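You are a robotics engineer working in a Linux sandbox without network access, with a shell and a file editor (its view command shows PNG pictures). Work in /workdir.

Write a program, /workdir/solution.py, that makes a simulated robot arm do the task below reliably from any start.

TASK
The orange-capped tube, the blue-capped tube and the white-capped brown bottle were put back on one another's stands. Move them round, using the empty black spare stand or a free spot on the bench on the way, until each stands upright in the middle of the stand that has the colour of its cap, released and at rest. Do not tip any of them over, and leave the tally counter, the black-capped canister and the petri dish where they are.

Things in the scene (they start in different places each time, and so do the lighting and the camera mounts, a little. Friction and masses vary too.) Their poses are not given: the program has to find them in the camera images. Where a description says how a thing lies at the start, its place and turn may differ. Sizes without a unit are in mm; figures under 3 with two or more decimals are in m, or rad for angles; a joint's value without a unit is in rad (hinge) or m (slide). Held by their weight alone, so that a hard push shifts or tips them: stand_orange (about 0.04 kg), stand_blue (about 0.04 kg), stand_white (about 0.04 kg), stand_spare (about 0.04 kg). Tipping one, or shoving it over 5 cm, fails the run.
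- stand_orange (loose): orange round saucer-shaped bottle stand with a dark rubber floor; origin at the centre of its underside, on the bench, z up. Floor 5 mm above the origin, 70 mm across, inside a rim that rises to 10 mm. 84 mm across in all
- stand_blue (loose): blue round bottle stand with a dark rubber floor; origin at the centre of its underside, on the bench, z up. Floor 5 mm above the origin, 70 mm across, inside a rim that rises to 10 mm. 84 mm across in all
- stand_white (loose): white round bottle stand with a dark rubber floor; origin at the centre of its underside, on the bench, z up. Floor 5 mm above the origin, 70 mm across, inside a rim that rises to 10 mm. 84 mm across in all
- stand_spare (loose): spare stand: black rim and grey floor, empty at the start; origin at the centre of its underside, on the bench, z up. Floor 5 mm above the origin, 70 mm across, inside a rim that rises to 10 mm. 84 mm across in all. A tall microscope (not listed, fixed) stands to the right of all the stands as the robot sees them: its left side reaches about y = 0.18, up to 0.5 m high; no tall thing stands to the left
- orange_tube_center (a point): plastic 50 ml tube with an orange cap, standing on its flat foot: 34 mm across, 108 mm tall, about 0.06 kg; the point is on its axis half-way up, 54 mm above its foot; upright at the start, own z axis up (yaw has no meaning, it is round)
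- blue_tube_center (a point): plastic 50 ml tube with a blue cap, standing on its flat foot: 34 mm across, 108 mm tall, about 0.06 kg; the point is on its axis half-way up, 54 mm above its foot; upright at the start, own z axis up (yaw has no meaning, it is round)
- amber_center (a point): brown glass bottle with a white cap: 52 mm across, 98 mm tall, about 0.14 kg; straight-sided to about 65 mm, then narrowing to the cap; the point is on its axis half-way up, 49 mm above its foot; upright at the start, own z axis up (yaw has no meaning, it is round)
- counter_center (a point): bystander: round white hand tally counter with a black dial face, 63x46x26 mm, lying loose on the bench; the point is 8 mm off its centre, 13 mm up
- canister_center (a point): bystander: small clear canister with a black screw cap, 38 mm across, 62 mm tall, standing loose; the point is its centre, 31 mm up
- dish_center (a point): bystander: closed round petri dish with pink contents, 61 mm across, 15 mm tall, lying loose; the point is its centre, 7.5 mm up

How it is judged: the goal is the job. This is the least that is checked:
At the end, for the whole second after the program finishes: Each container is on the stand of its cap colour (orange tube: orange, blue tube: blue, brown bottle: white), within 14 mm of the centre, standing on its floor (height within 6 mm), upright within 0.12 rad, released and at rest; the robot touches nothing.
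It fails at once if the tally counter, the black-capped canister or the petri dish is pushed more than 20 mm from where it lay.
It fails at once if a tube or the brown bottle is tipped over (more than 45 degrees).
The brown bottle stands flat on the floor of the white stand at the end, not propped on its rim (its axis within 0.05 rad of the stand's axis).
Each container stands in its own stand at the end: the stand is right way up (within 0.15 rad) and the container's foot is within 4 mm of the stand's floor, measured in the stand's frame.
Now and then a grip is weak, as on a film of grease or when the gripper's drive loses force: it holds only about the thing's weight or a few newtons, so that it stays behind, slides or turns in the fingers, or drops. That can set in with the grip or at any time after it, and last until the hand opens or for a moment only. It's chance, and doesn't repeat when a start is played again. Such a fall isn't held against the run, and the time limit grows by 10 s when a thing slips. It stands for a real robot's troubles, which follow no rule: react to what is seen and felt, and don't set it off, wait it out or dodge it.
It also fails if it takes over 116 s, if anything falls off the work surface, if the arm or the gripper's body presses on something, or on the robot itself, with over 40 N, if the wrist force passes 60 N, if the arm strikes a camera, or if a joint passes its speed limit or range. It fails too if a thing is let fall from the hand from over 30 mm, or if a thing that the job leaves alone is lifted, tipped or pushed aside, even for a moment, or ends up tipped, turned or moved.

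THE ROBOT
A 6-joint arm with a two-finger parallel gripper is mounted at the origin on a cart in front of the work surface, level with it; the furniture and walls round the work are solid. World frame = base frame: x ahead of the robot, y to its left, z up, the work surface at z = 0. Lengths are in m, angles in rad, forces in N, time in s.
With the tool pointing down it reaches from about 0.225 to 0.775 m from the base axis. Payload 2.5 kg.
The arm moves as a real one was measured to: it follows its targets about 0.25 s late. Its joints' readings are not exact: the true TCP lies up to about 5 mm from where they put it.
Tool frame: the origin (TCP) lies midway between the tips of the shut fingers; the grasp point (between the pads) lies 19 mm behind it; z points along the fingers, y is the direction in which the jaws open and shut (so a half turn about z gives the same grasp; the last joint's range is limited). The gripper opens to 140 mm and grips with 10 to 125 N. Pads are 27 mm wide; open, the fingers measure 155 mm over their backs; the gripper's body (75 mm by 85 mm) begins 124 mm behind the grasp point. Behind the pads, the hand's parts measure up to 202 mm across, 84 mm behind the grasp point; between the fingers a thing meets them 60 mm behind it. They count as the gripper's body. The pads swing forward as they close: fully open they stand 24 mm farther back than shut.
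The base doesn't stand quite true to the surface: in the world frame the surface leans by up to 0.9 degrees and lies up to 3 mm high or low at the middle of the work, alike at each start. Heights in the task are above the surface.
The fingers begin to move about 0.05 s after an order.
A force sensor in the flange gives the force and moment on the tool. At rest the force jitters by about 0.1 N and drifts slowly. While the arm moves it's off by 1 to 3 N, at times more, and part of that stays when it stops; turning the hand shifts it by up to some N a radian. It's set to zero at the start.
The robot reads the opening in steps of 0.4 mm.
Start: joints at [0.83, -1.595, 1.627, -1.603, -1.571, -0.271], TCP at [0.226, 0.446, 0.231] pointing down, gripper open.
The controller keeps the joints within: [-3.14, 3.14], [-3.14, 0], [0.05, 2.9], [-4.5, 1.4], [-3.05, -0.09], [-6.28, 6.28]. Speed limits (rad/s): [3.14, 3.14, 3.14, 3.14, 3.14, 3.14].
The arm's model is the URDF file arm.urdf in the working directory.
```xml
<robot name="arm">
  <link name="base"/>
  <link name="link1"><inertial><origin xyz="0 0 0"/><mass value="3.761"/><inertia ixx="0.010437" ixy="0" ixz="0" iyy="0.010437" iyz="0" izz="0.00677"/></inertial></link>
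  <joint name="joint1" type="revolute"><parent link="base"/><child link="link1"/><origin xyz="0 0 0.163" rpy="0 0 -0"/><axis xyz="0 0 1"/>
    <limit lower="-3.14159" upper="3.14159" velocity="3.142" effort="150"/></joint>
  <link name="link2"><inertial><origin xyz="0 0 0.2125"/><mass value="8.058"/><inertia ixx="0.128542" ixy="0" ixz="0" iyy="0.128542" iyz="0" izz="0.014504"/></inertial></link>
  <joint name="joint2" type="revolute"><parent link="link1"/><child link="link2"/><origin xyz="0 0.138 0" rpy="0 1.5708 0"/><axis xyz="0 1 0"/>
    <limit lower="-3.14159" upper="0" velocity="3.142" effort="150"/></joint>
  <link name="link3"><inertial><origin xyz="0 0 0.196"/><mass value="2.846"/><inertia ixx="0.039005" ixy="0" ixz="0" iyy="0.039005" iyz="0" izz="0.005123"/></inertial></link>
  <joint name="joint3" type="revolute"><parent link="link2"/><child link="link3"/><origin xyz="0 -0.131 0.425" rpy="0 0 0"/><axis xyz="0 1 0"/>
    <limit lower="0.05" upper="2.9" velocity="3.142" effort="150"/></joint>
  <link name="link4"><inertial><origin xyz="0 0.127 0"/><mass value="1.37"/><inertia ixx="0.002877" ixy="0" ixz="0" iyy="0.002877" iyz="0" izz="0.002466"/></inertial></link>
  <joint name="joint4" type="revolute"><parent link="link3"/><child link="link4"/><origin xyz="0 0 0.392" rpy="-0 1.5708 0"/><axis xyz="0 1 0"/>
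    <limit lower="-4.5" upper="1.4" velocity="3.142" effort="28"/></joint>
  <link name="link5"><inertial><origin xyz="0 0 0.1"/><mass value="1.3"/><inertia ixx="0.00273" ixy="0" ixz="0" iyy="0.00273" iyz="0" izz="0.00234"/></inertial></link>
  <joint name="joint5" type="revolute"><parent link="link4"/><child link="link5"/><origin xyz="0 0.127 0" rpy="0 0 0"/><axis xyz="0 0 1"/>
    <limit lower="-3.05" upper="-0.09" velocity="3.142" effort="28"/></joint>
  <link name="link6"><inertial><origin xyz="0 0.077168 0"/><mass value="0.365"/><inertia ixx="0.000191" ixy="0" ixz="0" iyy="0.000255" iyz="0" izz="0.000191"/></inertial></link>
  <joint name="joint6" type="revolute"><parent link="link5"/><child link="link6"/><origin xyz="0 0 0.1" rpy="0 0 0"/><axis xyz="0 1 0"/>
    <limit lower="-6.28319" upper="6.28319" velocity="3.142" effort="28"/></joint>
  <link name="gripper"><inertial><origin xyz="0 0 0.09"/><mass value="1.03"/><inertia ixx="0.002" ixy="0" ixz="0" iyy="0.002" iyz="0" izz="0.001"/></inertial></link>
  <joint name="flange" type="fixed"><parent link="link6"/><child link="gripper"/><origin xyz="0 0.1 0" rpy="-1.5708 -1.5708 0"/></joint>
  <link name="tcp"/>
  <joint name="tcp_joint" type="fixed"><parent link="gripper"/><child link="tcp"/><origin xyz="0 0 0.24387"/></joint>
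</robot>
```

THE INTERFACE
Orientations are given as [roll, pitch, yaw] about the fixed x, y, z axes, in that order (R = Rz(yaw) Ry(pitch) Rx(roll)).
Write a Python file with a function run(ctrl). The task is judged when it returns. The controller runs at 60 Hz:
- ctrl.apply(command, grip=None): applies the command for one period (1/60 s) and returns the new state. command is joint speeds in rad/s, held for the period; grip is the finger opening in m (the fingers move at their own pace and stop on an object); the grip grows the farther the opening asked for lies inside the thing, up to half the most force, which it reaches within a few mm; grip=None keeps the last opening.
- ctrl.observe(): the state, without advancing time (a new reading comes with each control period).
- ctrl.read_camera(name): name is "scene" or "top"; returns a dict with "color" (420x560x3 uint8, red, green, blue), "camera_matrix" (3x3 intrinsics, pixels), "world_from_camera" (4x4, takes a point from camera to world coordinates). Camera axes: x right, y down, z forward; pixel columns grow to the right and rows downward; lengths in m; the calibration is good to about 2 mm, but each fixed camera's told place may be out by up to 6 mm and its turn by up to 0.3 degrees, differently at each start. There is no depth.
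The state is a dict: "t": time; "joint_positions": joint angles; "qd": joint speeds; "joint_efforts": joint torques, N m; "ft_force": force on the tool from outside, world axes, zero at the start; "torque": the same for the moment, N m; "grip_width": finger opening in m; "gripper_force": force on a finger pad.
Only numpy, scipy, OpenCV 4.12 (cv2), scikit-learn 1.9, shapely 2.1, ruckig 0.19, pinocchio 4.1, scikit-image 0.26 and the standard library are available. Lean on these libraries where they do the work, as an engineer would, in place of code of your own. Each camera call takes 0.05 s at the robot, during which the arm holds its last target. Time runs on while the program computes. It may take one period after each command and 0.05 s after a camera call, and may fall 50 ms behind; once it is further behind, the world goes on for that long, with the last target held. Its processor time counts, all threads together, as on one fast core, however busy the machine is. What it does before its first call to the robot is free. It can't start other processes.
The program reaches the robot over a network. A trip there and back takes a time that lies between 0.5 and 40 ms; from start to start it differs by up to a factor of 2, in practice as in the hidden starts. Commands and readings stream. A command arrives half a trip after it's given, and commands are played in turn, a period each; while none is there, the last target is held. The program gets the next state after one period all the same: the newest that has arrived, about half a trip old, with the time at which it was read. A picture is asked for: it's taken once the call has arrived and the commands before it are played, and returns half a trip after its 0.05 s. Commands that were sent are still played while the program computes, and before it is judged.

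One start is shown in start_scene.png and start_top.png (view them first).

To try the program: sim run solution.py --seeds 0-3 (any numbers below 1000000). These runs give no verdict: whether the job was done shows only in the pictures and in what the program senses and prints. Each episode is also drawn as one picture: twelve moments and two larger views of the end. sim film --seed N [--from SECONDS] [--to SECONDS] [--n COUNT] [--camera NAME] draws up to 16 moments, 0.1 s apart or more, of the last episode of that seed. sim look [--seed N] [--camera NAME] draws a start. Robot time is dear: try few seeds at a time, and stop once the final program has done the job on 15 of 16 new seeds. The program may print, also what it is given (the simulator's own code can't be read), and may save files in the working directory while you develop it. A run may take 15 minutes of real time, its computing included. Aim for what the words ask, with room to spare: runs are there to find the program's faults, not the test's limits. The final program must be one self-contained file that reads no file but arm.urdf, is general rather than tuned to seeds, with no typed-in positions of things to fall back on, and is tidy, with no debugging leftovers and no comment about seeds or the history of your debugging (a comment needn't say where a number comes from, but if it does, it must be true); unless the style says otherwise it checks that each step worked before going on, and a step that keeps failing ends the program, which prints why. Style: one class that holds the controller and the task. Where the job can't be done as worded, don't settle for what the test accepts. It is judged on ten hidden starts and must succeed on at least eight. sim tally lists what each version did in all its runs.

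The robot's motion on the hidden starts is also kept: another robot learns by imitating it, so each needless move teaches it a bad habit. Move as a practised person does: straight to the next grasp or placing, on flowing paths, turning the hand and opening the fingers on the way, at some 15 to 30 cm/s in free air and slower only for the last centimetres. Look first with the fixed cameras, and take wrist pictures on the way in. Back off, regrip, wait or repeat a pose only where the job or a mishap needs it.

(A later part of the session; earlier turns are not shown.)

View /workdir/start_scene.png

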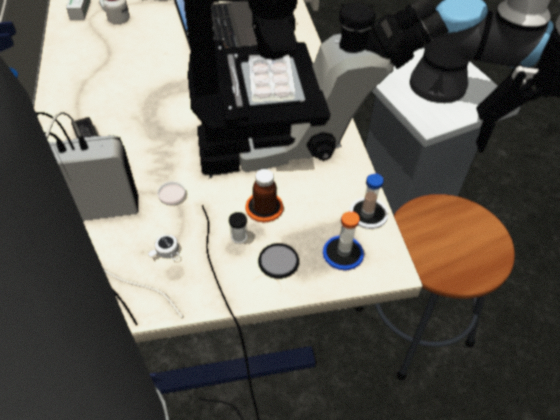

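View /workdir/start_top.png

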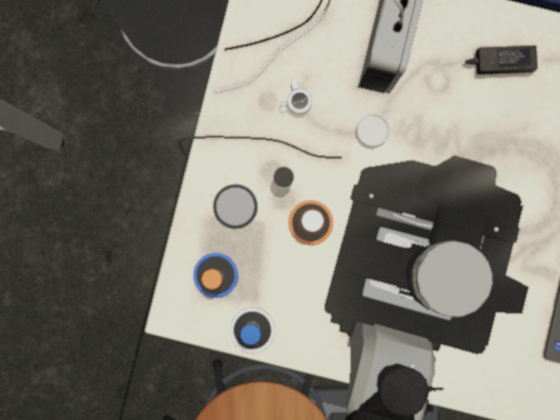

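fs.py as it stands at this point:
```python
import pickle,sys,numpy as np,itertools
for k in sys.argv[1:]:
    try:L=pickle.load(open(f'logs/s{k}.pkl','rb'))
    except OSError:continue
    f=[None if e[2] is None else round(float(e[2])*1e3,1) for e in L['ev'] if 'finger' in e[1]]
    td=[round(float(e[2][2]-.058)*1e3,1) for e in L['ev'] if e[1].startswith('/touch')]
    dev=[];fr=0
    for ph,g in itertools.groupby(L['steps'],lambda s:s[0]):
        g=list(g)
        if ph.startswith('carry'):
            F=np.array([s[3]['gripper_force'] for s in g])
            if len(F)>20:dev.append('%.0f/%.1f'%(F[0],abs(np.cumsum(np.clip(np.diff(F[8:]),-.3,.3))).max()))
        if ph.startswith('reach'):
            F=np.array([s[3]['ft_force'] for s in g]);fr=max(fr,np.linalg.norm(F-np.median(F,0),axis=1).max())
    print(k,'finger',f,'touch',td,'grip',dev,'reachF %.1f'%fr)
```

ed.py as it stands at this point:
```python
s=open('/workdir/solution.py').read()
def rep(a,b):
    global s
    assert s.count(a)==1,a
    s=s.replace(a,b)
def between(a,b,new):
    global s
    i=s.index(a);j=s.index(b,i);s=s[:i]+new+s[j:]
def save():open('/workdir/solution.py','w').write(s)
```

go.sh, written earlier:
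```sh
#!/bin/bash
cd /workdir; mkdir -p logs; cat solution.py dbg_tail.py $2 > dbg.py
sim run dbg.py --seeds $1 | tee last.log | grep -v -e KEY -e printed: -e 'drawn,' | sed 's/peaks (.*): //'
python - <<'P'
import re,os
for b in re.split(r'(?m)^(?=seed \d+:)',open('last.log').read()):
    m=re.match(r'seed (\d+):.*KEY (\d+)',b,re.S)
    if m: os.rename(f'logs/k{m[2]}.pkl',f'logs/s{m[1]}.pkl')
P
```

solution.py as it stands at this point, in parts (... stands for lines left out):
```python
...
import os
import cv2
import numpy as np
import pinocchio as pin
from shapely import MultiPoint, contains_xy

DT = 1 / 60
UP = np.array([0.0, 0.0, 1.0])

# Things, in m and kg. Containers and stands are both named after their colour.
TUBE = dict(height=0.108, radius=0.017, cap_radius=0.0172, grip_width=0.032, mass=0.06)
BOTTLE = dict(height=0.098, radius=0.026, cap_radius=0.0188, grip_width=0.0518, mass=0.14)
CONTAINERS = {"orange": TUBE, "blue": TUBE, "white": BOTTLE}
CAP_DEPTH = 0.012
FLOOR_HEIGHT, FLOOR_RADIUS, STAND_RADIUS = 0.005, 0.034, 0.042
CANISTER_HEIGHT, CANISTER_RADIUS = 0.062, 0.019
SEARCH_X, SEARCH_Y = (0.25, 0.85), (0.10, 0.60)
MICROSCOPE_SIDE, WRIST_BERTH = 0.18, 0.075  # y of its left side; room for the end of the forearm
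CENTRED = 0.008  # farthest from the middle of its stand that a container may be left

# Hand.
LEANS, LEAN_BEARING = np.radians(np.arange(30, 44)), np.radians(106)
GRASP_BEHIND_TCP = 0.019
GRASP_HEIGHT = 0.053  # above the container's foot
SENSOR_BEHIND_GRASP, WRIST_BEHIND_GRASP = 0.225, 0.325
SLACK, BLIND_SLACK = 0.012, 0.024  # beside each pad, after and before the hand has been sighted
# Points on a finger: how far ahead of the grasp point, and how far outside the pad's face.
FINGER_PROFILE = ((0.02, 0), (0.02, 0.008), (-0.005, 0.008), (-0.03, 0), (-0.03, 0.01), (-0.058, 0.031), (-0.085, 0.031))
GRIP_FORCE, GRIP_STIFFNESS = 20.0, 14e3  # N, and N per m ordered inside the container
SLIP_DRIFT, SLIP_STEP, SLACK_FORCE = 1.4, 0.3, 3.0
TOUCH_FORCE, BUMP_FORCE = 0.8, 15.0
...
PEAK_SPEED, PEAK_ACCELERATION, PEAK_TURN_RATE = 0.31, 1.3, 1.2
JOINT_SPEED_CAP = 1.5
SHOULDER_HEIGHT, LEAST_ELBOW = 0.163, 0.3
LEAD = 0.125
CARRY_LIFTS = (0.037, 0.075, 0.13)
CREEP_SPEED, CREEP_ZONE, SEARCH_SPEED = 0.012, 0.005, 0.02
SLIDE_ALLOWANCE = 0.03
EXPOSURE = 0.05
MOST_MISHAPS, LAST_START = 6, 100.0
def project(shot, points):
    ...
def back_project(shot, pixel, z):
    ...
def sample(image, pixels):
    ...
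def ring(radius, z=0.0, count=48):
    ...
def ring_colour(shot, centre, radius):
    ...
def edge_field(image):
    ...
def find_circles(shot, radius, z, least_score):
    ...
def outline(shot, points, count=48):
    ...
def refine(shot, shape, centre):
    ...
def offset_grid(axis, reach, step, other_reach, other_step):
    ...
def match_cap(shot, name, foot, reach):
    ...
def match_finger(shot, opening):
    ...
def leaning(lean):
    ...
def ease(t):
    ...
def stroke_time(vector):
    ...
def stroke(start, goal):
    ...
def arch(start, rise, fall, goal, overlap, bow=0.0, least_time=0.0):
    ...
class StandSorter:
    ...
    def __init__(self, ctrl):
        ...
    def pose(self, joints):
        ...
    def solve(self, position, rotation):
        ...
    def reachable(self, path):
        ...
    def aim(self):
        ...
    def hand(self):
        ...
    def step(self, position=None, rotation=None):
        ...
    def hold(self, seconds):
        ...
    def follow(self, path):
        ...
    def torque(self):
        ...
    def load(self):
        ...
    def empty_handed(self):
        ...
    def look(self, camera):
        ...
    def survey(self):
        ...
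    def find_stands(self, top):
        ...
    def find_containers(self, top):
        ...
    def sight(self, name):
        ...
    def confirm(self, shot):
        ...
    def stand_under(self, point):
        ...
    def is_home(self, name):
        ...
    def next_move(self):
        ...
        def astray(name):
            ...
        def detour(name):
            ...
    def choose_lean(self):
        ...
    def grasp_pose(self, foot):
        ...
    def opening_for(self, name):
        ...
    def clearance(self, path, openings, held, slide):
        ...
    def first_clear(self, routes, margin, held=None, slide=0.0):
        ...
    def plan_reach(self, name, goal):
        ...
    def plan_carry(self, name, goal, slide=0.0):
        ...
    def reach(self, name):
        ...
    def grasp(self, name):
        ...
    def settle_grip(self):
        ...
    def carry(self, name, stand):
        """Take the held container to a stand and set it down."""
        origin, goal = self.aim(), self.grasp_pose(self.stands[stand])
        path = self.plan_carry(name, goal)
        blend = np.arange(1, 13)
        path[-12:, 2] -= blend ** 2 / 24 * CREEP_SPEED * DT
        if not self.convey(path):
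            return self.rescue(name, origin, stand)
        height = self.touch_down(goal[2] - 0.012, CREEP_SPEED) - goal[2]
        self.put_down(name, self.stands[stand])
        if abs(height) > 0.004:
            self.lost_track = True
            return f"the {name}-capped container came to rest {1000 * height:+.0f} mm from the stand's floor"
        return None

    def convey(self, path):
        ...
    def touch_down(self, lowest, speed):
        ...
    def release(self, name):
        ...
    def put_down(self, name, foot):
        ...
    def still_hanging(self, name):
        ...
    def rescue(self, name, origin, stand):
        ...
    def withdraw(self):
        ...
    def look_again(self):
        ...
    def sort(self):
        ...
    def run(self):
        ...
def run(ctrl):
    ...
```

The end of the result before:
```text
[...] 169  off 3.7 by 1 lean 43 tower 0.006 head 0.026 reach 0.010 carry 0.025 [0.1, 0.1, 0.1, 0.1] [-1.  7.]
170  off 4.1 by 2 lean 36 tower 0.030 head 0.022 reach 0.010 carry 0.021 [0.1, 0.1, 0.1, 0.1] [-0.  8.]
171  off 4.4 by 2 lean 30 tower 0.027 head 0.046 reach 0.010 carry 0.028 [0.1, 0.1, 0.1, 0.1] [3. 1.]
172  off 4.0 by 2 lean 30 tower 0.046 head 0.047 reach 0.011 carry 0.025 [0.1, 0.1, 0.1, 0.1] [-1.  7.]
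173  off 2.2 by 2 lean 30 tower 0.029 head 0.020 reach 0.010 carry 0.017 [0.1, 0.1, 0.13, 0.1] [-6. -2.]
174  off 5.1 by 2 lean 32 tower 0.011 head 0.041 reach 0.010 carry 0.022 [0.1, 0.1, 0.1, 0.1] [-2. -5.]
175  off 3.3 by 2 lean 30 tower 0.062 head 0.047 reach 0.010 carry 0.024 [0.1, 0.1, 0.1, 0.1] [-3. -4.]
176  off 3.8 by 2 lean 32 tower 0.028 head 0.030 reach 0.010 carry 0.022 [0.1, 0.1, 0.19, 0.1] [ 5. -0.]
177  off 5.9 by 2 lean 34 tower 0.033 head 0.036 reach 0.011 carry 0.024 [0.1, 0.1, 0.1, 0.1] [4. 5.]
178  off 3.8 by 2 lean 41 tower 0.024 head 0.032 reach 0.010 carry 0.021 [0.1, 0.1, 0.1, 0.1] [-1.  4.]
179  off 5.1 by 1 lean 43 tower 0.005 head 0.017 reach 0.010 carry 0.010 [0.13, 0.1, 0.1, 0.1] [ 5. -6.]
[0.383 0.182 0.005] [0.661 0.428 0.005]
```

```bash
cd /workdir; ./go.sh 100,160,137,148,107,102,124,179; python fs.py 100 160 137 148 107 102 124 179; python - <<'E'
import pickle,numpy as np,solution as S,kin
np.set_printoptions(precision=3,suppress=True)
class C:
    def __init__(s,d):s.d=d
    def observe(s):return dict(t=0,joint_positions=kin.Q0,grip_width=.14)
    def read_camera(s,n):return s.d[n][0]
for k in (100,160,137,148):
    s=S.StandSorter(C(pickle.load(open(f'data/s{k}.pkl','rb'))));s.survey();s.choose_lean();print(k,s.stands,s.bystanders)
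    while m:=s.next_move():
        g=s.grasp_pose(s.feet[m[0]]);p,op,_=s.plan_reach(m[0],g);c=[s.clearance(p[i:i+1],op[i],None,0) for i in range(len(p))];print('  ',m,'%.3f'%min(c),np.argmin(c),len(p),p[np.argmin(c)],'ends %.3f %.3f'%(c[0],c[-1]))
        s.sightings=[0];s.reference=kin.ik(s.grasp_pose(s.stands[m[1]]),s.attitude,s.reference);s.feet[m[0]]=s.stands[m[1]];s.order=s.opening_for(m[0])
E
```

```text
seed 100: ran (20.87 s, 0.12 s of it while the program computed)
  {'wrist_N': 9.07, 'joint_speed': 0.42}
    Done: each container stands on its own stand.
    AUDIT t=17.4 {'white': [1.1, -1.0], 'orange': [-0.8, -0.3], 'blue': [-0.3, 1.2]} stands moved [0.2, 1.5, 0.9, 0.0]
seed 160: ran (21.28 s, 0.12 s of it while the program computed)
  {'wrist_N': 14.15, 'joint_speed': 0.42}
    Done: each container stands on its own stand.
    AUDIT t=17.8 {'white': [-0.6, -0.7], 'orange': [-0.7, -1.2], 'blue': [0.4, 1.6]} stands moved [0.1, 0.2, 0.6, 0.0]
seed 137: ran (21.48 s, 0.12 s of it while the program computed)
  {'wrist_N': 11.92, 'joint_speed': 0.39}
    Done: each container stands on its own stand.
    AUDIT t=18.0 {'orange': [-0.3, 0.7], 'white': [0.6, 0.4], 'blue': [-0.7, -2.3]} stands moved [0.3, 0.4, 0.2, 0.0]
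seed 148: ran (20.97 s, 0.12 s of it while the program computed)
  {'wrist_N': 8.5, 'joint_speed': 0.36}
    Done: each container stands on its own stand.
    AUDIT t=17.5 {'white': [0.4, -1.5], 'blue': [0.8, -1.0], 'orange': [0.3, -0.5]} stands moved [0.1, 0.3, 0.1, 0.0]
seed 107: ran (21.58 s, 0.11 s of it while the program computed)
  {'wrist_N': 10.99, 'joint_speed': 0.35}
    Done: each container stands on its own stand.
    AUDIT t=18.1 {'white': [-0.4, 0.8], 'orange': [-0.3, -1.5], 'blue': [0.7, -1.0]} stands moved [0.0, 0.2, 0.3, 0.0]
seed 102: ran (22.95 s, 0.11 s of it while the program computed)
  {'wrist_N': 11.94, 'joint_speed': 0.39}
    Done: each container stands on its own stand.
    AUDIT t=19.4 {'white': [0.7, 1.0], 'orange': [0.7, 0.6], 'blue': [-1.0, -1.9]} stands moved [0.1, 0.7, 0.3, 0.0]
seed 124: ran (20.18 s, 0.11 s of it while the program computed)
  {'wrist_N': 9.33, 'joint_speed': 0.35}
    Done: each container stands on its own stand.
    AUDIT t=16.7 {'orange': [-1.5, -1.1], 'white': [0.3, 0.1], 'blue': [0.3, -0.3]} stands moved [0.2, 1.2, 0.5, 0.0]
seed 179: ran (21.69 s, 0.1 s of it while the program computed)
  {'wrist_N': 9.95, 'joint_speed': 0.39}
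    Done: each container stands on its own stand.
    AUDIT t=18.2 {'white': [0.4, 0.2], 'orange': [-1.9, 0.5], 'blue': [-1.2, -2.2]} stands moved [0.2, 0.2, 0.3, 0.0]
8 run
100 finger [-8.5, None, -8.5, -5.0] touch [0.6, -1.9, 1.0, -1.1] grip ['22/0.0', '18/0.0', '22/0.0', '22/0.0'] reachF 5.0
160 finger [-12.0, -10.5, -10.5, -11.0] touch [0.2, -1.2, -1.5, 0.9] grip ['15/0.0', '18/0.0', '13/0.0', '15/0.0'] reachF 3.7
137 finger [-9.5, -8.5, -8.5, -9.0] touch [-1.3, -1.8, 0.7, 0.8] grip ['18/0.0', '17/0.0', '13/0.0', '18/0.0'] reachF 3.7
148 finger [-2.5, -4.0, -5.5, -4.0] touch [-0.6, -1.2, 0.4, -0.1] grip ['16/0.0', '19/0.0', '18/0.0', '16/0.0'] reachF 5.0
107 finger [-3.5, -3.5, -3.5, -3.0] touch [0.5, -0.6, -1.1, -0.2] grip ['20/0.0', '17/0.0', '20/0.0', '16/0.0'] reachF 4.2
102 finger [3.5, 3.5, 4.0, 3.0] touch [-1.5, -1.1, 0.6, 0.2] grip ['18/0.0', '17/0.0', '17/0.0', '14/0.0'] reachF 3.9
124 finger [5.0, 4.5, 5.5, 5.0] touch [-0.2, 0.2, -1.5, 0.1] grip ['26/0.0', '17/0.0', '20/0.0', '26/0.0'] reachF 4.5
179 finger [-1.0, 0.5, -0.5, 0.0] touch [-0.6, -1.3, 1.2, -2.9] grip ['17/0.0', '16/0.0', '18/0.0', '18/0.9'] reachF 4.7
100 {'blue': array([0.558, 0.207, 0.005]), 'orange': array([0.581, 0.395, 0.005]), 'white': array([0.405, 0.293, 0.005]), 'spare': array([0.452, 0.397, 0.005])} [array([0.655, 0.188, 0.062]), array([0.663, 0.32 , 0.062])]
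   ('blue', 'spare') 0.022 83 110 [0.392 0.324 0.133] ends 0.162 0.024
   ('white', 'white') 0.011 24 92 [0.446 0.423 0.127] ends 0.012 0.012
   ('orange', 'orange') 0.003 0 83 [0.405 0.293 0.058] ends 0.003 0.012
   ('blue', 'blue') 0.010 24 85 [0.571 0.422 0.127] ends 0.012 0.012
160 {'blue': array([0.578, 0.405, 0.005]), 'orange': array([0.532, 0.3  , 0.005]), 'white': array([0.384, 0.288, 0.005]), 'spare': array([0.595, 0.197, 0.005])} [array([0.675, 0.337, 0.062]), array([0.673, 0.259, 0.062])]
   ('blue', 'spare') 0.023 85 112 [0.373 0.316 0.129] ends 0.158 0.024
   ('white', 'white') 0.003 76 85 [0.528 0.304 0.062] ends 0.012 0.004
   ('orange', 'orange') 0.011 25 125 [0.386 0.289 0.135] ends 0.012 0.012
   ('blue', 'blue') 0.010 82 83 [0.595 0.197 0.058] ends 0.012 0.010
137 {'blue': array([0.428, 0.349, 0.005]), 'orange': array([0.536, 0.296, 0.005]), 'white': array([0.581, 0.406, 0.005]), 'spare': array([0.405, 0.229, 0.005])} [array([0.6  , 0.227, 0.062]), array([0.688, 0.321, 0.062])]
   ('orange', 'spare') 0.020 77 105 [0.417 0.378 0.137] ends 0.138 0.024
   ('blue', 'blue') 0.010 28 136 [0.407 0.232 0.146] ends 0.012 0.012
   ('white', 'white') 0.004 24 81 [0.445 0.341 0.131] ends 0.012 0.005
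   ('orange', 'orange') 0.011 25 122 [0.579 0.405 0.135] ends 0.012 0.012
148 {'blue': array([0.565, 0.293, 0.005]), 'orange': array([0.582, 0.405, 0.005]), 'white': array([0.47 , 0.361, 0.005]), 'spare': array([0.621, 0.193, 0.005])} [array([0.7  , 0.265, 0.062]), array([0.659, 0.338, 0.062])]
   ('blue', 'spare') 0.020 83 112 [0.454 0.393 0.138] ends 0.164 0.024
   ('white', 'white') 0.010 0 117 [0.621 0.193 0.058] ends 0.010 0.012
   ('orange', 'orange') 0.006 24 81 [0.485 0.35  0.131] ends 0.012 0.008
   ('blue', 'blue') 0.012 66 89 [0.614 0.216 0.109] ends 0.012 0.012
```

```bash
cd /workdir; python - <<'E'
from ed import *
rep("GRASP_HEIGHT = 0.053","GRASP_HEIGHT = 0.06")
rep("grip_width=0.032,","grip_width=0.0323,")
rep("if abs(height) > 0.004:","if not -0.006 < height < 0.0035:")
save()
E
OMP_NUM_THREADS=1 python off2.py > o2.log; grep -c FAIL o2.log; for k in reach carry tower head; do grep -o "$k [-0-9.]*" o2.log | sort -k2 -g | head -3 | xargs; done; sed -n '1,50p;165,700p' solution.py; awk 'length>120' solution.py
```

```text
0
reach 0.005 reach 0.006 reach 0.006
carry 0.011 carry 0.011 carry 0.012
tower -0.001 tower 0.003 tower 0.004
head 0.014 head 0.017 head 0.019
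"""Put two tubes and a bottle on the stands that match their caps.

The top camera finds the stands and caps, and sights a fingertip on the way to each grasp to tie the
arm to the picture. The hand keeps one attitude, leaning away from the microscope so that the forearm
clears it. Containers are carried low, watched for slip, and set down by touch.
"""
import os

import cv2
import numpy as np
import pinocchio as pin
from shapely import MultiPoint, contains_xy

DT = 1 / 60
UP = np.array([0.0, 0.0, 1.0])

# Things, in m and kg. Containers and stands are both named after their colour.
TUBE = dict(height=0.108, radius=0.017, cap_radius=0.0172, grip_width=0.0323, mass=0.06)
BOTTLE = dict(height=0.098, radius=0.026, cap_radius=0.0188, grip_width=0.0518, mass=0.14)
CONTAINERS = {"orange": TUBE, "blue": TUBE, "white": BOTTLE}
CAP_DEPTH = 0.012
FLOOR_HEIGHT, FLOOR_RADIUS, STAND_RADIUS = 0.005, 0.034, 0.042
CANISTER_HEIGHT, CANISTER_RADIUS = 0.062, 0.019
SEARCH_X, SEARCH_Y = (0.25, 0.85), (0.10, 0.60)
MICROSCOPE_SIDE, WRIST_BERTH = 0.18, 0.075  # y of its left side; room for the end of the forearm
CENTRED = 0.008  # farthest from the middle of its stand that a container may be left

# Hand.
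LEANS, LEAN_BEARING = np.radians(np.arange(30, 44)), np.radians(106)
GRASP_BEHIND_TCP = 0.019
GRASP_HEIGHT = 0.06  # above the container's foot
SENSOR_BEHIND_GRASP, WRIST_BEHIND_GRASP = 0.225, 0.325
SLACK, BLIND_SLACK = 0.012, 0.024  # beside each pad, after and before the hand has been sighted
# Points on a finger: how far ahead of the grasp point, and how far outside the pad's face.
FINGER_PROFILE = ((0.02, 0), (0.02, 0.008), (-0.005, 0.008), (-0.03, 0), (-0.03, 0.01), (-0.058, 0.031), (-0.085, 0.031))
GRIP_FORCE, GRIP_STIFFNESS = 20.0, 14e3  # N, and N per m ordered inside the container
SLIP_DRIFT, SLIP_STEP, SLACK_FORCE = 1.4, 0.3, 3.0
TOUCH_FORCE, BUMP_FORCE = 0.8, 15.0

# Motion.
PEAK_SPEED, PEAK_ACCELERATION, PEAK_TURN_RATE = 0.31, 1.3, 1.2
JOINT_SPEED_CAP = 1.5
SHOULDER_HEIGHT, LEAST_ELBOW = 0.163, 0.3
LEAD = 0.125
CARRY_LIFTS = (0.037, 0.075, 0.13)
CREEP_SPEED, CREEP_ZONE, SEARCH_SPEED = 0.012, 0.005, 0.02
SLIDE_ALLOWANCE = 0.03
EXPOSURE = 0.05
MOST_MISHAPS, LAST_START = 6, 100.0

    ahead = project(shot, position + 0.01 * rotation[:, 2]) - origin
    free = normals @ ahead > -0.5 * np.linalg.norm(ahead)
    pixels, normals = pixels[free], normals[free]
    offsets = offset_grid(jaw, 0.018, 0.0005, 0.012, 0.002)
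    moved = pixels + (project(shot, position + offsets) - origin)[:, None]
    grey = np.log(cv2.cvtColor(shot["image"], cv2.COLOR_RGB2GRAY) + 5)
    inside, outside = sample(grey, moved - normals), sample(grey, moved + 1.5 * normals)
    best = (outside - 1.5 * inside).mean(axis=1).argmax()
    return offsets[best] @ jaw if np.median((outside - inside)[best]) > 0.2 else None


def leaning(lean):
    """The attitude of a hand that leans to the left, its jaws level."""
    return pin.rpy.rpyToMatrix(0, np.pi + lean, LEAN_BEARING) @ np.diag([-1.0, -1.0, 1.0])


def ease(t):
    t = np.clip(t, 0, 1)
    return t ** 3 * (10 - 15 * t + 6 * t * t)


def stroke_time(vector):
    """Duration of a minimum-jerk stroke within the speed and acceleration limits."""
    distance = np.linalg.norm(vector)
    return max(1.875 * distance / PEAK_SPEED, np.sqrt(5.77 * distance / PEAK_ACCELERATION), DT)


def stroke(start, goal):
    count = int(np.ceil(stroke_time(goal - start) / DT))
    return start + np.outer(ease(np.arange(1, count + 1) / count), goal - start)


def arch(start, rise, fall, goal, overlap, bow=0.0, least_time=0.0):
    """Three overlapping strokes: up, across (bowed sideways) and down.

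    Returns one point per period, and the progress of each stroke at that point.
    """
    across = goal - fall - start - rise
    side = np.cross(UP, across) / (np.linalg.norm(across[:2]) + 1e-9)
    spans = np.array([stroke_time(rise), max(stroke_time(across + 2 * bow * side), least_time), stroke_time(fall)])
    across_at = spans[0] * (1 - overlap)
    starts = np.array([0, across_at, max(across_at + spans[1] - overlap * spans[2], spans[0])])
    t = np.arange(DT, (starts + spans).max() + DT, DT)
    progress = ease((t[:, None] - starts) / spans)
    swing = 4 * progress[:, 1:2] * (1 - progress[:, 1:2])
    return start + progress @ [rise, across, fall] + swing * bow * side, progress


class StandSorter:
    """Holds the controller and the task.

    Hand positions are those of the grasp point. Each step of a transfer returns None when it worked,
    and otherwise says what went wrong. A RuntimeError ends the program.
    """

    def __init__(self, ctrl):
        self.ctrl = ctrl
        beside = os.path.join(os.path.dirname(os.path.abspath(__file__)), "arm.urdf")
        self.model = pin.buildModelFromUrdf(beside if os.path.exists(beside) else "arm.urdf")
        self.data = self.model.createData()
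        self.tcp = self.model.getFrameId("tcp")
        self.attitude = leaning(LEANS[0])

        self.state = ctrl.observe()
        self.reference = np.array(self.state["joint_positions"])
        self.target = self.reference.copy()
        self.lookout = self.aim()  # the start, from where the arm hides nothing
        self.bias = np.zeros(3)  # where the top camera sees the hand, less where the joints put it
        self.sightings = []  # measurements of that bias along the jaws
        self.scene_shift = np.zeros(3)  # brings the scene camera into line with the top camera
        self.stands = {}  # floor centres
        self.feet = {}  # foot centres of the containers
        self.bystanders = []
        self.unconfirmed = set()  # containers set down and not yet seen standing there
        self.lost_track = False  # whether a mishap may have moved things
        self.order = self.state["grip_width"]  # finger opening asked for
        self.empty_torque = 0.0

    # ---------------------------------------------------------------- arm

    def pose(self, joints):
        pin.framesForwardKinematics(self.model, self.data, joints)
        frame = self.data.oMf[self.tcp]
        return frame.translation - GRASP_BEHIND_TCP * frame.rotation[:, 2], frame.rotation.copy()

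    def solve(self, position, rotation):
        """Joint angles for a hand pose, or None where the elbow would be close to straight."""
        joints = self.reference.copy()
        for _ in range(20):
            at, turned = self.pose(joints)
            error = np.r_[position - at + GRASP_BEHIND_TCP * (rotation - turned)[:, 2], pin.log3(rotation @ turned.T)]
            if np.abs(error).max() < 1e-6:
                return joints if joints[2] > LEAST_ELBOW else None
            jacobian = pin.computeFrameJacobian(self.model, self.data, joints, self.tcp, pin.LOCAL_WORLD_ALIGNED)
            change = np.linalg.solve(jacobian, error)
            joints += change / max(1.0, np.abs(change).max() / 0.3)
        return None

    def reachable(self, path):
        """Whether the arm reaches the point of a path that takes its wrist farthest, with a little to spare."""
        wrists = path - WRIST_BEHIND_GRASP * self.attitude[:, 2] - SHOULDER_HEIGHT * UP
        stretch = np.linalg.norm(wrists, axis=1)
        farthest = stretch.argmax()
        return self.solve(path[farthest] + 0.006 * wrists[farthest] / stretch[farthest], self.attitude) is not None

    def aim(self):
        return self.pose(self.reference)[0]

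    def hand(self):
        return self.pose(np.array(self.state["joint_positions"]))[0]

    def step(self, position=None, rotation=None):
        """One period. The target runs ahead of the reference to cancel half of the arm's lag."""
        joints = self.reference
        if position is not None:
            joints = self.solve(position, self.attitude if rotation is None else rotation)
            if joints is None:
                raise RuntimeError(f"the arm cannot reach {position.round(3)}")
        speeds = (joints + LEAD * (joints - self.reference) / DT - self.target) / DT
        speeds /= max(1.0, np.abs(speeds).max() / JOINT_SPEED_CAP)
        self.reference, self.target = joints, self.target + speeds * DT
        self.state = self.ctrl.apply(speeds, self.order)

    def hold(self, seconds):
        for _ in range(round(seconds / DT)):
            self.step()

    def follow(self, path):
        for point in path:
            self.step(point)

    def torque(self):
        return self.state["torque"] @ self.attitude[:, 1]

    def load(self):
        """Weight on the fingers, from the wrist torque, which drifts far less than the wrist force."""
        return (self.torque() - self.empty_torque) / (SENSOR_BEHIND_GRASP * np.linalg.norm(self.attitude[:2, 2]))

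    def empty_handed(self):
        return self.state["gripper_force"] < 1.0 and self.state["grip_width"] < self.order + 0.001

    # ------------------------------------------------------------- seeing

    def look(self, camera):
        """A picture, with the pose that the hand had when it was taken."""
        before = self.state
        shot = dict(self.ctrl.read_camera(camera))
        self.state = self.ctrl.observe()
        span = max(self.state["t"] - before["t"], EXPOSURE)
        share = 1 - EXPOSURE / span
        joints = (1 - share) * np.array(before["joint_positions"]) + share * np.array(self.state["joint_positions"])
        shot["hand"] = self.pose(joints)
        shot["image"] = shot["color"].astype(np.float32)
        shot["world_from_camera"] = np.array(shot["world_from_camera"])
        if camera == "scene":
            shot["world_from_camera"][:3, 3] += self.scene_shift
        return shot

    def survey(self):
        top, scene = self.look("top"), self.look("scene")
        self.find_stands(top)
        self.find_containers(top)
        self.unconfirmed.clear()
        offsets, scores = zip(*(match_cap(scene, name, self.feet[name], 0.022) for name in ("orange", "blue")))
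        self.scene_shift -= np.average(offsets, axis=0, weights=np.array(scores) ** 4 + 1e-9)

    def find_stands(self, top):
        centres = find_circles(top, 0.0365, FLOOR_HEIGHT + 0.002, 0.55)[:4]
        if len(centres) < 4:
            raise RuntimeError("cannot see all four stands")
        rims = [ring_colour(top, centre, 0.039) for centre in centres]
        left = list(range(4))
        for name, likeness, edge in (("blue", (-1, 0, 1), STAND_RADIUS), ("orange", (1, 0, -1), FLOOR_RADIUS),
                                     ("white", (1, 1, 1), FLOOR_RADIUS), ("spare", (0, 0, 0), STAND_RADIUS)):
            best = max(left, key=lambda i: rims[i] @ likeness)
            left.remove(best)
            self.stands[name] = np.r_[refine(top, ring(edge), centres[best])[:2], FLOOR_HEIGHT]

    def find_containers(self, top):
        self.feet, self.bystanders = {}, []
        for centre in find_circles(top, 0.018, 0.11, 0.55):
            inside = ring_colour(top, centre, 0.011)
            warmth = inside[0] - inside[2]
            if abs(warmth) > 45:
                name = "orange" if warmth > 0 else "blue"
            elif inside.mean() > 1.7 * ring_colour(top, centre, 0.023).mean():
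                name = "white"
            else:
                self.bystanders.append(back_project(top, project(top, centre), CANISTER_HEIGHT))
                continue
            if name not in self.feet:
                size = CONTAINERS[name]
                base = FLOOR_HEIGHT if self.stand_under(centre) else 0.0
                cap = back_project(top, project(top, centre), base + size["height"])
                self.feet[name] = np.r_[refine(top, ring(size["cap_radius"]), cap)[:2], base]
        for name in CONTAINERS:
            if name not in self.feet:
                raise RuntimeError(f"the {name}-capped container is not seen standing anywhere")

    def sight(self, name):
        """One top picture on the way in: the finger gives the hand's bias, the cap the place to grasp."""
        top = self.look("top")
        along = match_finger(top, self.state["grip_width"])
        if along is not None:
            self.sightings.append(along)
            self.bias = np.median(self.sightings) * self.attitude[:, 1]
        offset, score = match_cap(top, name, self.feet[name], 0.008)
        if score > 0.65:
            self.feet[name] = self.feet[name] + offset
        self.unconfirmed.discard(name)
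        self.confirm(top)

    def confirm(self, shot):
        """Tick off the containers that this picture shows standing where they were put."""
        for name in list(self.unconfirmed):
            offset, score = match_cap(shot, name, self.feet[name], 0.014)
            if score > 0.55 and np.linalg.norm(offset) < CENTRED:
                self.unconfirmed.remove(name)

    # ----------------------------------------------------------- planning

    def stand_under(self, point):
        for name, centre in self.stands.items():
            if np.linalg.norm((point - centre)[:2]) < STAND_RADIUS:
                return name
        return None

    def is_home(self, name):
        return np.linalg.norm((self.feet[name] - self.stands[name])[:2]) < CENTRED

    def next_move(self):
        """The container to move next and the stand it goes to, or None when all are home."""
        waiting = [name for name in CONTAINERS if not self.is_home(name)]
        occupant = {self.stand_under(foot): name for name, foot in self.feet.items()}

        def astray(name):
            return min(np.linalg.norm((self.feet[name] - centre)[:2]) for centre in self.stands.values())

        for name in sorted(waiting, key=astray, reverse=True):
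            if occupant.get(name, name) == name:
                return name, name
        if not waiting:
            return None

        def detour(name):
            foot, spare = self.feet[name], self.stands["spare"]
            legs = ((self.aim(), foot), (foot, spare), (spare, self.stands[name]))
            return sum(np.linalg.norm((a - b)[:2]) for a, b in legs)

        return min((name for name in waiting if CONTAINERS[name] is TUBE), key=detour), "spare"

    def choose_lean(self):
        """Lean the hand no more than it takes to keep the forearm off the microscope at every stand."""
        wrist = self.model.getJointId("joint4")
        for lean in LEANS:
            self.attitude = leaning(lean)
            sides = []
            for foot in self.stands.values():
                joints = self.solve(self.grasp_pose(foot), self.attitude)
                if joints is None:
                    raise RuntimeError("a stand is out of reach")
                pin.forwardKinematics(self.model, self.data, joints)
                sides.append(self.data.oMi[wrist].translation[1])
            if min(sides) >= MICROSCOPE_SIDE + WRIST_BERTH:
                return

    def grasp_pose(self, foot):
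        return foot + GRASP_HEIGHT * UP - self.bias

    def opening_for(self, name):
        return 2 * (CONTAINERS[name]["radius"] + (SLACK if self.sightings else BLIND_SLACK))

    def clearance(self, path, openings, held, slide):
        """Least gap along a path between the tall things and the hand with what it holds."""
        fingers = [(x, side * y, z, side) for z, y in FINGER_PROFILE for side in (-1, 1) for x in (-0.014, 0.014)]
        body = [(0.0375, y, -0.124, 0) for y in np.linspace(-0.043, 0.043, 5)]
        parts = np.array(fingers + body)
        spread = np.outer(np.broadcast_to(openings, len(path))[::3] / 2, parts[:, 3])
        points = parts[:, :3] @ self.attitude.T + spread[..., None] * self.attitude[:, 1]
        if held:
            foot = ring(CONTAINERS[held]["radius"], -GRASP_HEIGHT - slide, 12)
            points = np.concatenate([points, np.broadcast_to(foot, (len(points), *foot.shape))], axis=1)
        things = [(*foot[:2], foot[2] + CONTAINERS[name]["height"], CONTAINERS[name]["radius"])
                  for name, foot in self.feet.items() if name != held]
        things = np.array(things + [(*centre, CANISTER_RADIUS) for centre in self.bystanders])
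        swept = (path[::3, None] + points + self.bias).reshape(-1, 1, 3)
        beside = np.hypot(swept[..., 0] - things[:, 0], swept[..., 1] - things[:, 1]) - things[:, 3]
        return np.maximum(beside, swept[..., 2] - things[:, 2]).min()

    def first_clear(self, routes, margin, held=None, slide=0.0):
        """The first route (path, openings, ...) that keeps the margin, or else the one nearest to it."""
        best, best_gap = None, min(0.0, self.clearance(self.aim()[None], self.order, held, slide) - 0.004)
        for route in routes:
            gap = self.clearance(*route[:2], held, slide)
            if gap <= best_gap or not self.reachable(route[0]):
                continue
            if gap >= margin:
                return route
            if gap > best_gap + 0.002:
                best, best_gap = route, gap
        if best is None:
            raise RuntimeError("found no clear path")
        return best

    def plan_reach(self, name, goal):
        """An arch over the caps for the empty hand: its path, finger openings and strokes' progress."""
        start, rotation = self.pose(self.reference)
        slanted = UP - 0.6 * self.attitude[:, 2] * [1, 1, 0]
        turn_time = 1.875 * np.linalg.norm(pin.log3(self.attitude @ rotation.T)) / PEAK_TURN_RATE
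        arches = (arch(start, out * max(level - start[2], 0), into * (goal[2] - level), goal, overlap, 0, turn_time)
                  for level, overlap in ((0.16, 0.7), (0.16, 0.55), (0.175, 0.55), (0.175, 0.35))
                  for out in (UP, slanted) for into in (slanted, UP))
        openings = (self.order, self.opening_for(name))
        routes = ((path, np.interp(progress[:, 1], (0.15, 0.6), openings), progress) for path, progress in arches)
        return self.first_clear(routes, SLACK - 0.002)

    def plan_carry(self, name, goal, slide=0.0):
        """Low and straight if the way is free, else round the obstacle, else over it.

        The path ends just above goal. Both allow for a container that hangs lower by slide.
        """
        start = self.aim()
        end = goal + (slide + CREEP_ZONE) * UP
        area = MultiPoint([p[:2] for p in (start, goal, *self.stands.values())]).convex_hull.buffer(0.025)
        lifts = CARRY_LIFTS if self.bystanders else CARRY_LIFTS[1:]
        options = sorted(((lift, bow) for lift in lifts for bow in np.arange(-3, 4) * 0.025),
                         key=lambda option: 1.5 * option[0] + abs(option[1]))
        paths = (arch(start, max(goal[2] + slide + lift - start[2], 0) * UP, (CREEP_ZONE - lift) * UP, end, overlap, bow)[0]
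                 for lift, bow in options for overlap in ((0.55,) if lift < lifts[-1] else (0.55, 0.3)))
        routes = ((path, self.state["grip_width"]) for path in paths if contains_xy(area, path[::6, :2]).all())
        return self.first_clear(routes, 0.015, name, slide)[0]

    # ------------------------------------------------ steps of a transfer

    def reach(self, name):
        """Bring the open hand round a container, correcting its aim on the way."""
        goal = self.grasp_pose(self.feet[name])
        if np.linalg.norm((goal - self.aim())[:2]) < CENTRED:
            self.follow(stroke(self.aim(), goal))
            return None
        path, openings, progress = self.plan_reach(name, goal)
        rotation, force = self.pose(self.reference)[1], self.state["ft_force"]
        turn = pin.log3(self.attitude @ rotation.T)
        nearing = np.argmax(progress[:, 2] > 0.25)
        for i in range(len(path)):
            self.order = openings[i]
            self.step(path[i], pin.exp3(turn * progress[i, 1]) @ rotation)
            if np.linalg.norm(self.state["ft_force"] - force) > BUMP_FORCE:
                return "the hand met something on its way"
            force = force + 0.02 * (self.state["ft_force"] - force)
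            if i == nearing:
                self.sight(name)
                path[i:] += np.outer(ease(np.linspace(0, 1.2, len(path) - i)), self.grasp_pose(self.feet[name]) - goal)
        if not self.sightings:
            self.sight(name)
            self.follow(stroke(self.aim(), self.grasp_pose(self.feet[name])))
        return None

    def grasp(self, name):
        """Close gently to a moderate force, weighing the empty hand meanwhile."""
        width = CONTAINERS[name]["grip_width"]
        closed = width - GRIP_FORCE / GRIP_STIFFNESS
        torques = []
        while self.order > closed:
            self.order = max(self.order - DT * (0.04 + 8 * (self.order - closed)), closed)
            self.step()
            if self.state["grip_width"] > width + 0.005:
                torques.append(self.torque())
        self.empty_torque = np.median(torques[-5:])
        self.settle_grip()
        for _ in range(3):
            shortfall = GRIP_FORCE - self.state["gripper_force"]
            if shortfall < 0.4 * GRIP_FORCE:
                break
            self.order -= shortfall / GRIP_STIFFNESS
            self.settle_grip()
        if self.state["gripper_force"] > 0.5 * GRIP_FORCE and abs(self.state["grip_width"] - width) < 0.005:
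            return None
        fault = "weak" if abs(self.state["grip_width"] - width) < 0.003 else "amiss"
        self.lost_track = fault == "amiss"
        self.release(name)
        return f"the grip on the {name}-capped container was {fault}"

    def settle_grip(self):
        """Wait until the pad force has stopped changing."""
        forces = []
        while len(forces) < 7 or (np.ptp(forces[-3:]) > 0.4 and len(forces) < 20):
            self.step()
            forces.append(self.state["gripper_force"])

    def carry(self, name, stand):
        """Take the held container to a stand and set it down."""
        origin, goal = self.aim(), self.grasp_pose(self.stands[stand])
        path = self.plan_carry(name, goal)
        blend = np.arange(1, 13)
        path[-12:, 2] -= blend ** 2 / 24 * CREEP_SPEED * DT
        if not self.convey(path):
            return self.rescue(name, origin, stand)
        height = self.touch_down(goal[2] - 0.012, CREEP_SPEED) - goal[2]
        self.put_down(name, self.stands[stand])
        if not -0.006 < height < 0.0035:
            self.lost_track = True
            return f"the {name}-capped container came to rest {1000 * height:+.0f} mm from the stand's floor"
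        return None

    def convey(self, path):
        """Follow a path for as long as the grip holds.

        The containers taper, so the pad force drifts while one slides. A single step in that force,
        as when a container settles between the pads at lift-off, counts for little.
        """
        drift = 0.0
        for i, point in enumerate(path):
            before = self.state["gripper_force"]
            self.step(point)
            if i * DT > 0.15:
                drift += np.clip(self.state["gripper_force"] - before, -SLIP_STEP, SLIP_STEP)
            if abs(drift) > SLIP_DRIFT or self.state["gripper_force"] < min(SLACK_FORCE, before - SLIP_STEP):
                return False
        return True

    def touch_down(self, lowest, speed):
        """Lower the container until something bears its weight. Returns the height reached."""
        point = self.aim()
        while point[2] > lowest and not self.empty_handed():
            point = point - speed * DT * UP
            self.step(point)
            if self.load() < -TOUCH_FORCE:
                point[2] = self.hand()[2]
                self.reference = self.solve(point, self.attitude)
                break
        self.hold(0.05)
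        return point[2]

    def release(self, name):
        self.order = self.opening_for(name)
        self.hold(0.15)
        for _ in range(60):
            if self.state["gripper_force"] < 1.0:
                return
            self.step()
        raise RuntimeError("the fingers do not open")

    def put_down(self, name, foot):
        self.release(name)
        self.feet[name] = foot.copy()
        self.unconfirmed.add(name)

    def still_hanging(self, name):
        """Stop and squeeze. True if the fingers then bear the container's weight."""
        self.order -= 0.0015
        loads = []
        for i in range(27):
            self.step()
            if i > 5 and self.empty_handed():
                return False
            loads.append(self.load())
        return np.mean(loads[-6:]) > 0.5 * 9.81 * CONTAINERS[name]["mass"]

    def rescue(self, name, origin, stand):
        """After a slip: set the container down at the nearer end of its trip, if it is still held."""
        ends = ((self.feet[name], origin), (self.stands[stand], self.grasp_pose(self.stands[stand])))
        for tries_left in (2, 1, 0):
            hanging = self.still_hanging(name)
            foot, spot = min(ends, key=lambda end: np.linalg.norm((end[1] - self.aim())[:2]))
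            over_spot = np.linalg.norm((spot - self.aim())[:2]) < 0.004
            if over_spot or not hanging or not tries_left:
                break
            if over_spot := self.convey(self.plan_carry(name, spot, SLIDE_ALLOWANCE)):
                self.hold(0.1)
                break
        self.touch_down(spot[2] - 0.008 if over_spot or hanging else self.aim()[2] - 0.014, SEARCH_SPEED)
        self.lost_track = not over_spot or (self.empty_handed() and spot is not origin)
        self.put_down(name, foot)
        return f"the {name}-capped container slipped"

    # ------------------------------------------------------------ the job

    def withdraw(self):
        """Draw the fingers back above the caps and check the containers not yet seen in place."""
        start = self.aim()
        rise = max(0.17 - start[2], 0.0)
        back = self.attitude[:, 2] / self.attitude[2, 2] - UP
        paths = [stroke(start, start + rise * (UP + slant * back)) for slant in (1, 0.5, 0)]
        self.follow(next(filter(self.reachable, paths), paths[-1]))
        self.hold(0.1)
        for camera in ("top", "scene"):
            if self.unconfirmed:
                self.confirm(self.look(camera))
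        return "not every container was seen in place" if self.unconfirmed else None

    def look_again(self):
        start = self.aim()
        self.hold(0.2)
        self.follow(arch(start, max(0.19 - start[2], 0.0) * UP, 0 * UP, self.lookout, 0.4)[0])
        self.hold(0.2)
        self.survey()

    def sort(self):
        self.survey()
        self.choose_lean()
        mishaps = 0
        while (move := self.next_move()) or self.unconfirmed:
            self.lost_track = True
            if move:
                name, stand = move
                trouble = self.reach(name) or self.grasp(name) or self.carry(name, stand)
            else:
                trouble = self.withdraw()
            if trouble:
                mishaps += 1
                if mishaps > MOST_MISHAPS or self.state["t"] > LAST_START:
                    raise RuntimeError(f"too many mishaps; the last: {trouble}")
                print(f"{self.state['t']:.1f} s: {trouble}")
                if self.lost_track:
                    self.look_again()

    def run(self):
        try:
            self.sort()
            print("Done: each container stands on its own stand.")
        except RuntimeError as error:
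            self.hold(0.2)
            print(f"Stopped: {error}.")


def run(ctrl):
    StandSorter(ctrl).run()
FINGER_PROFILE = ((0.02, 0), (0.02, 0.008), (-0.005, 0.008), (-0.03, 0), (-0.03, 0.01), (-0.058, 0.031), (-0.085, 0.031))
        paths = (arch(start, max(goal[2] + slide + lift - start[2], 0) * UP, (CREEP_ZONE - lift) * UP, end, overlap, bow)[0]
```

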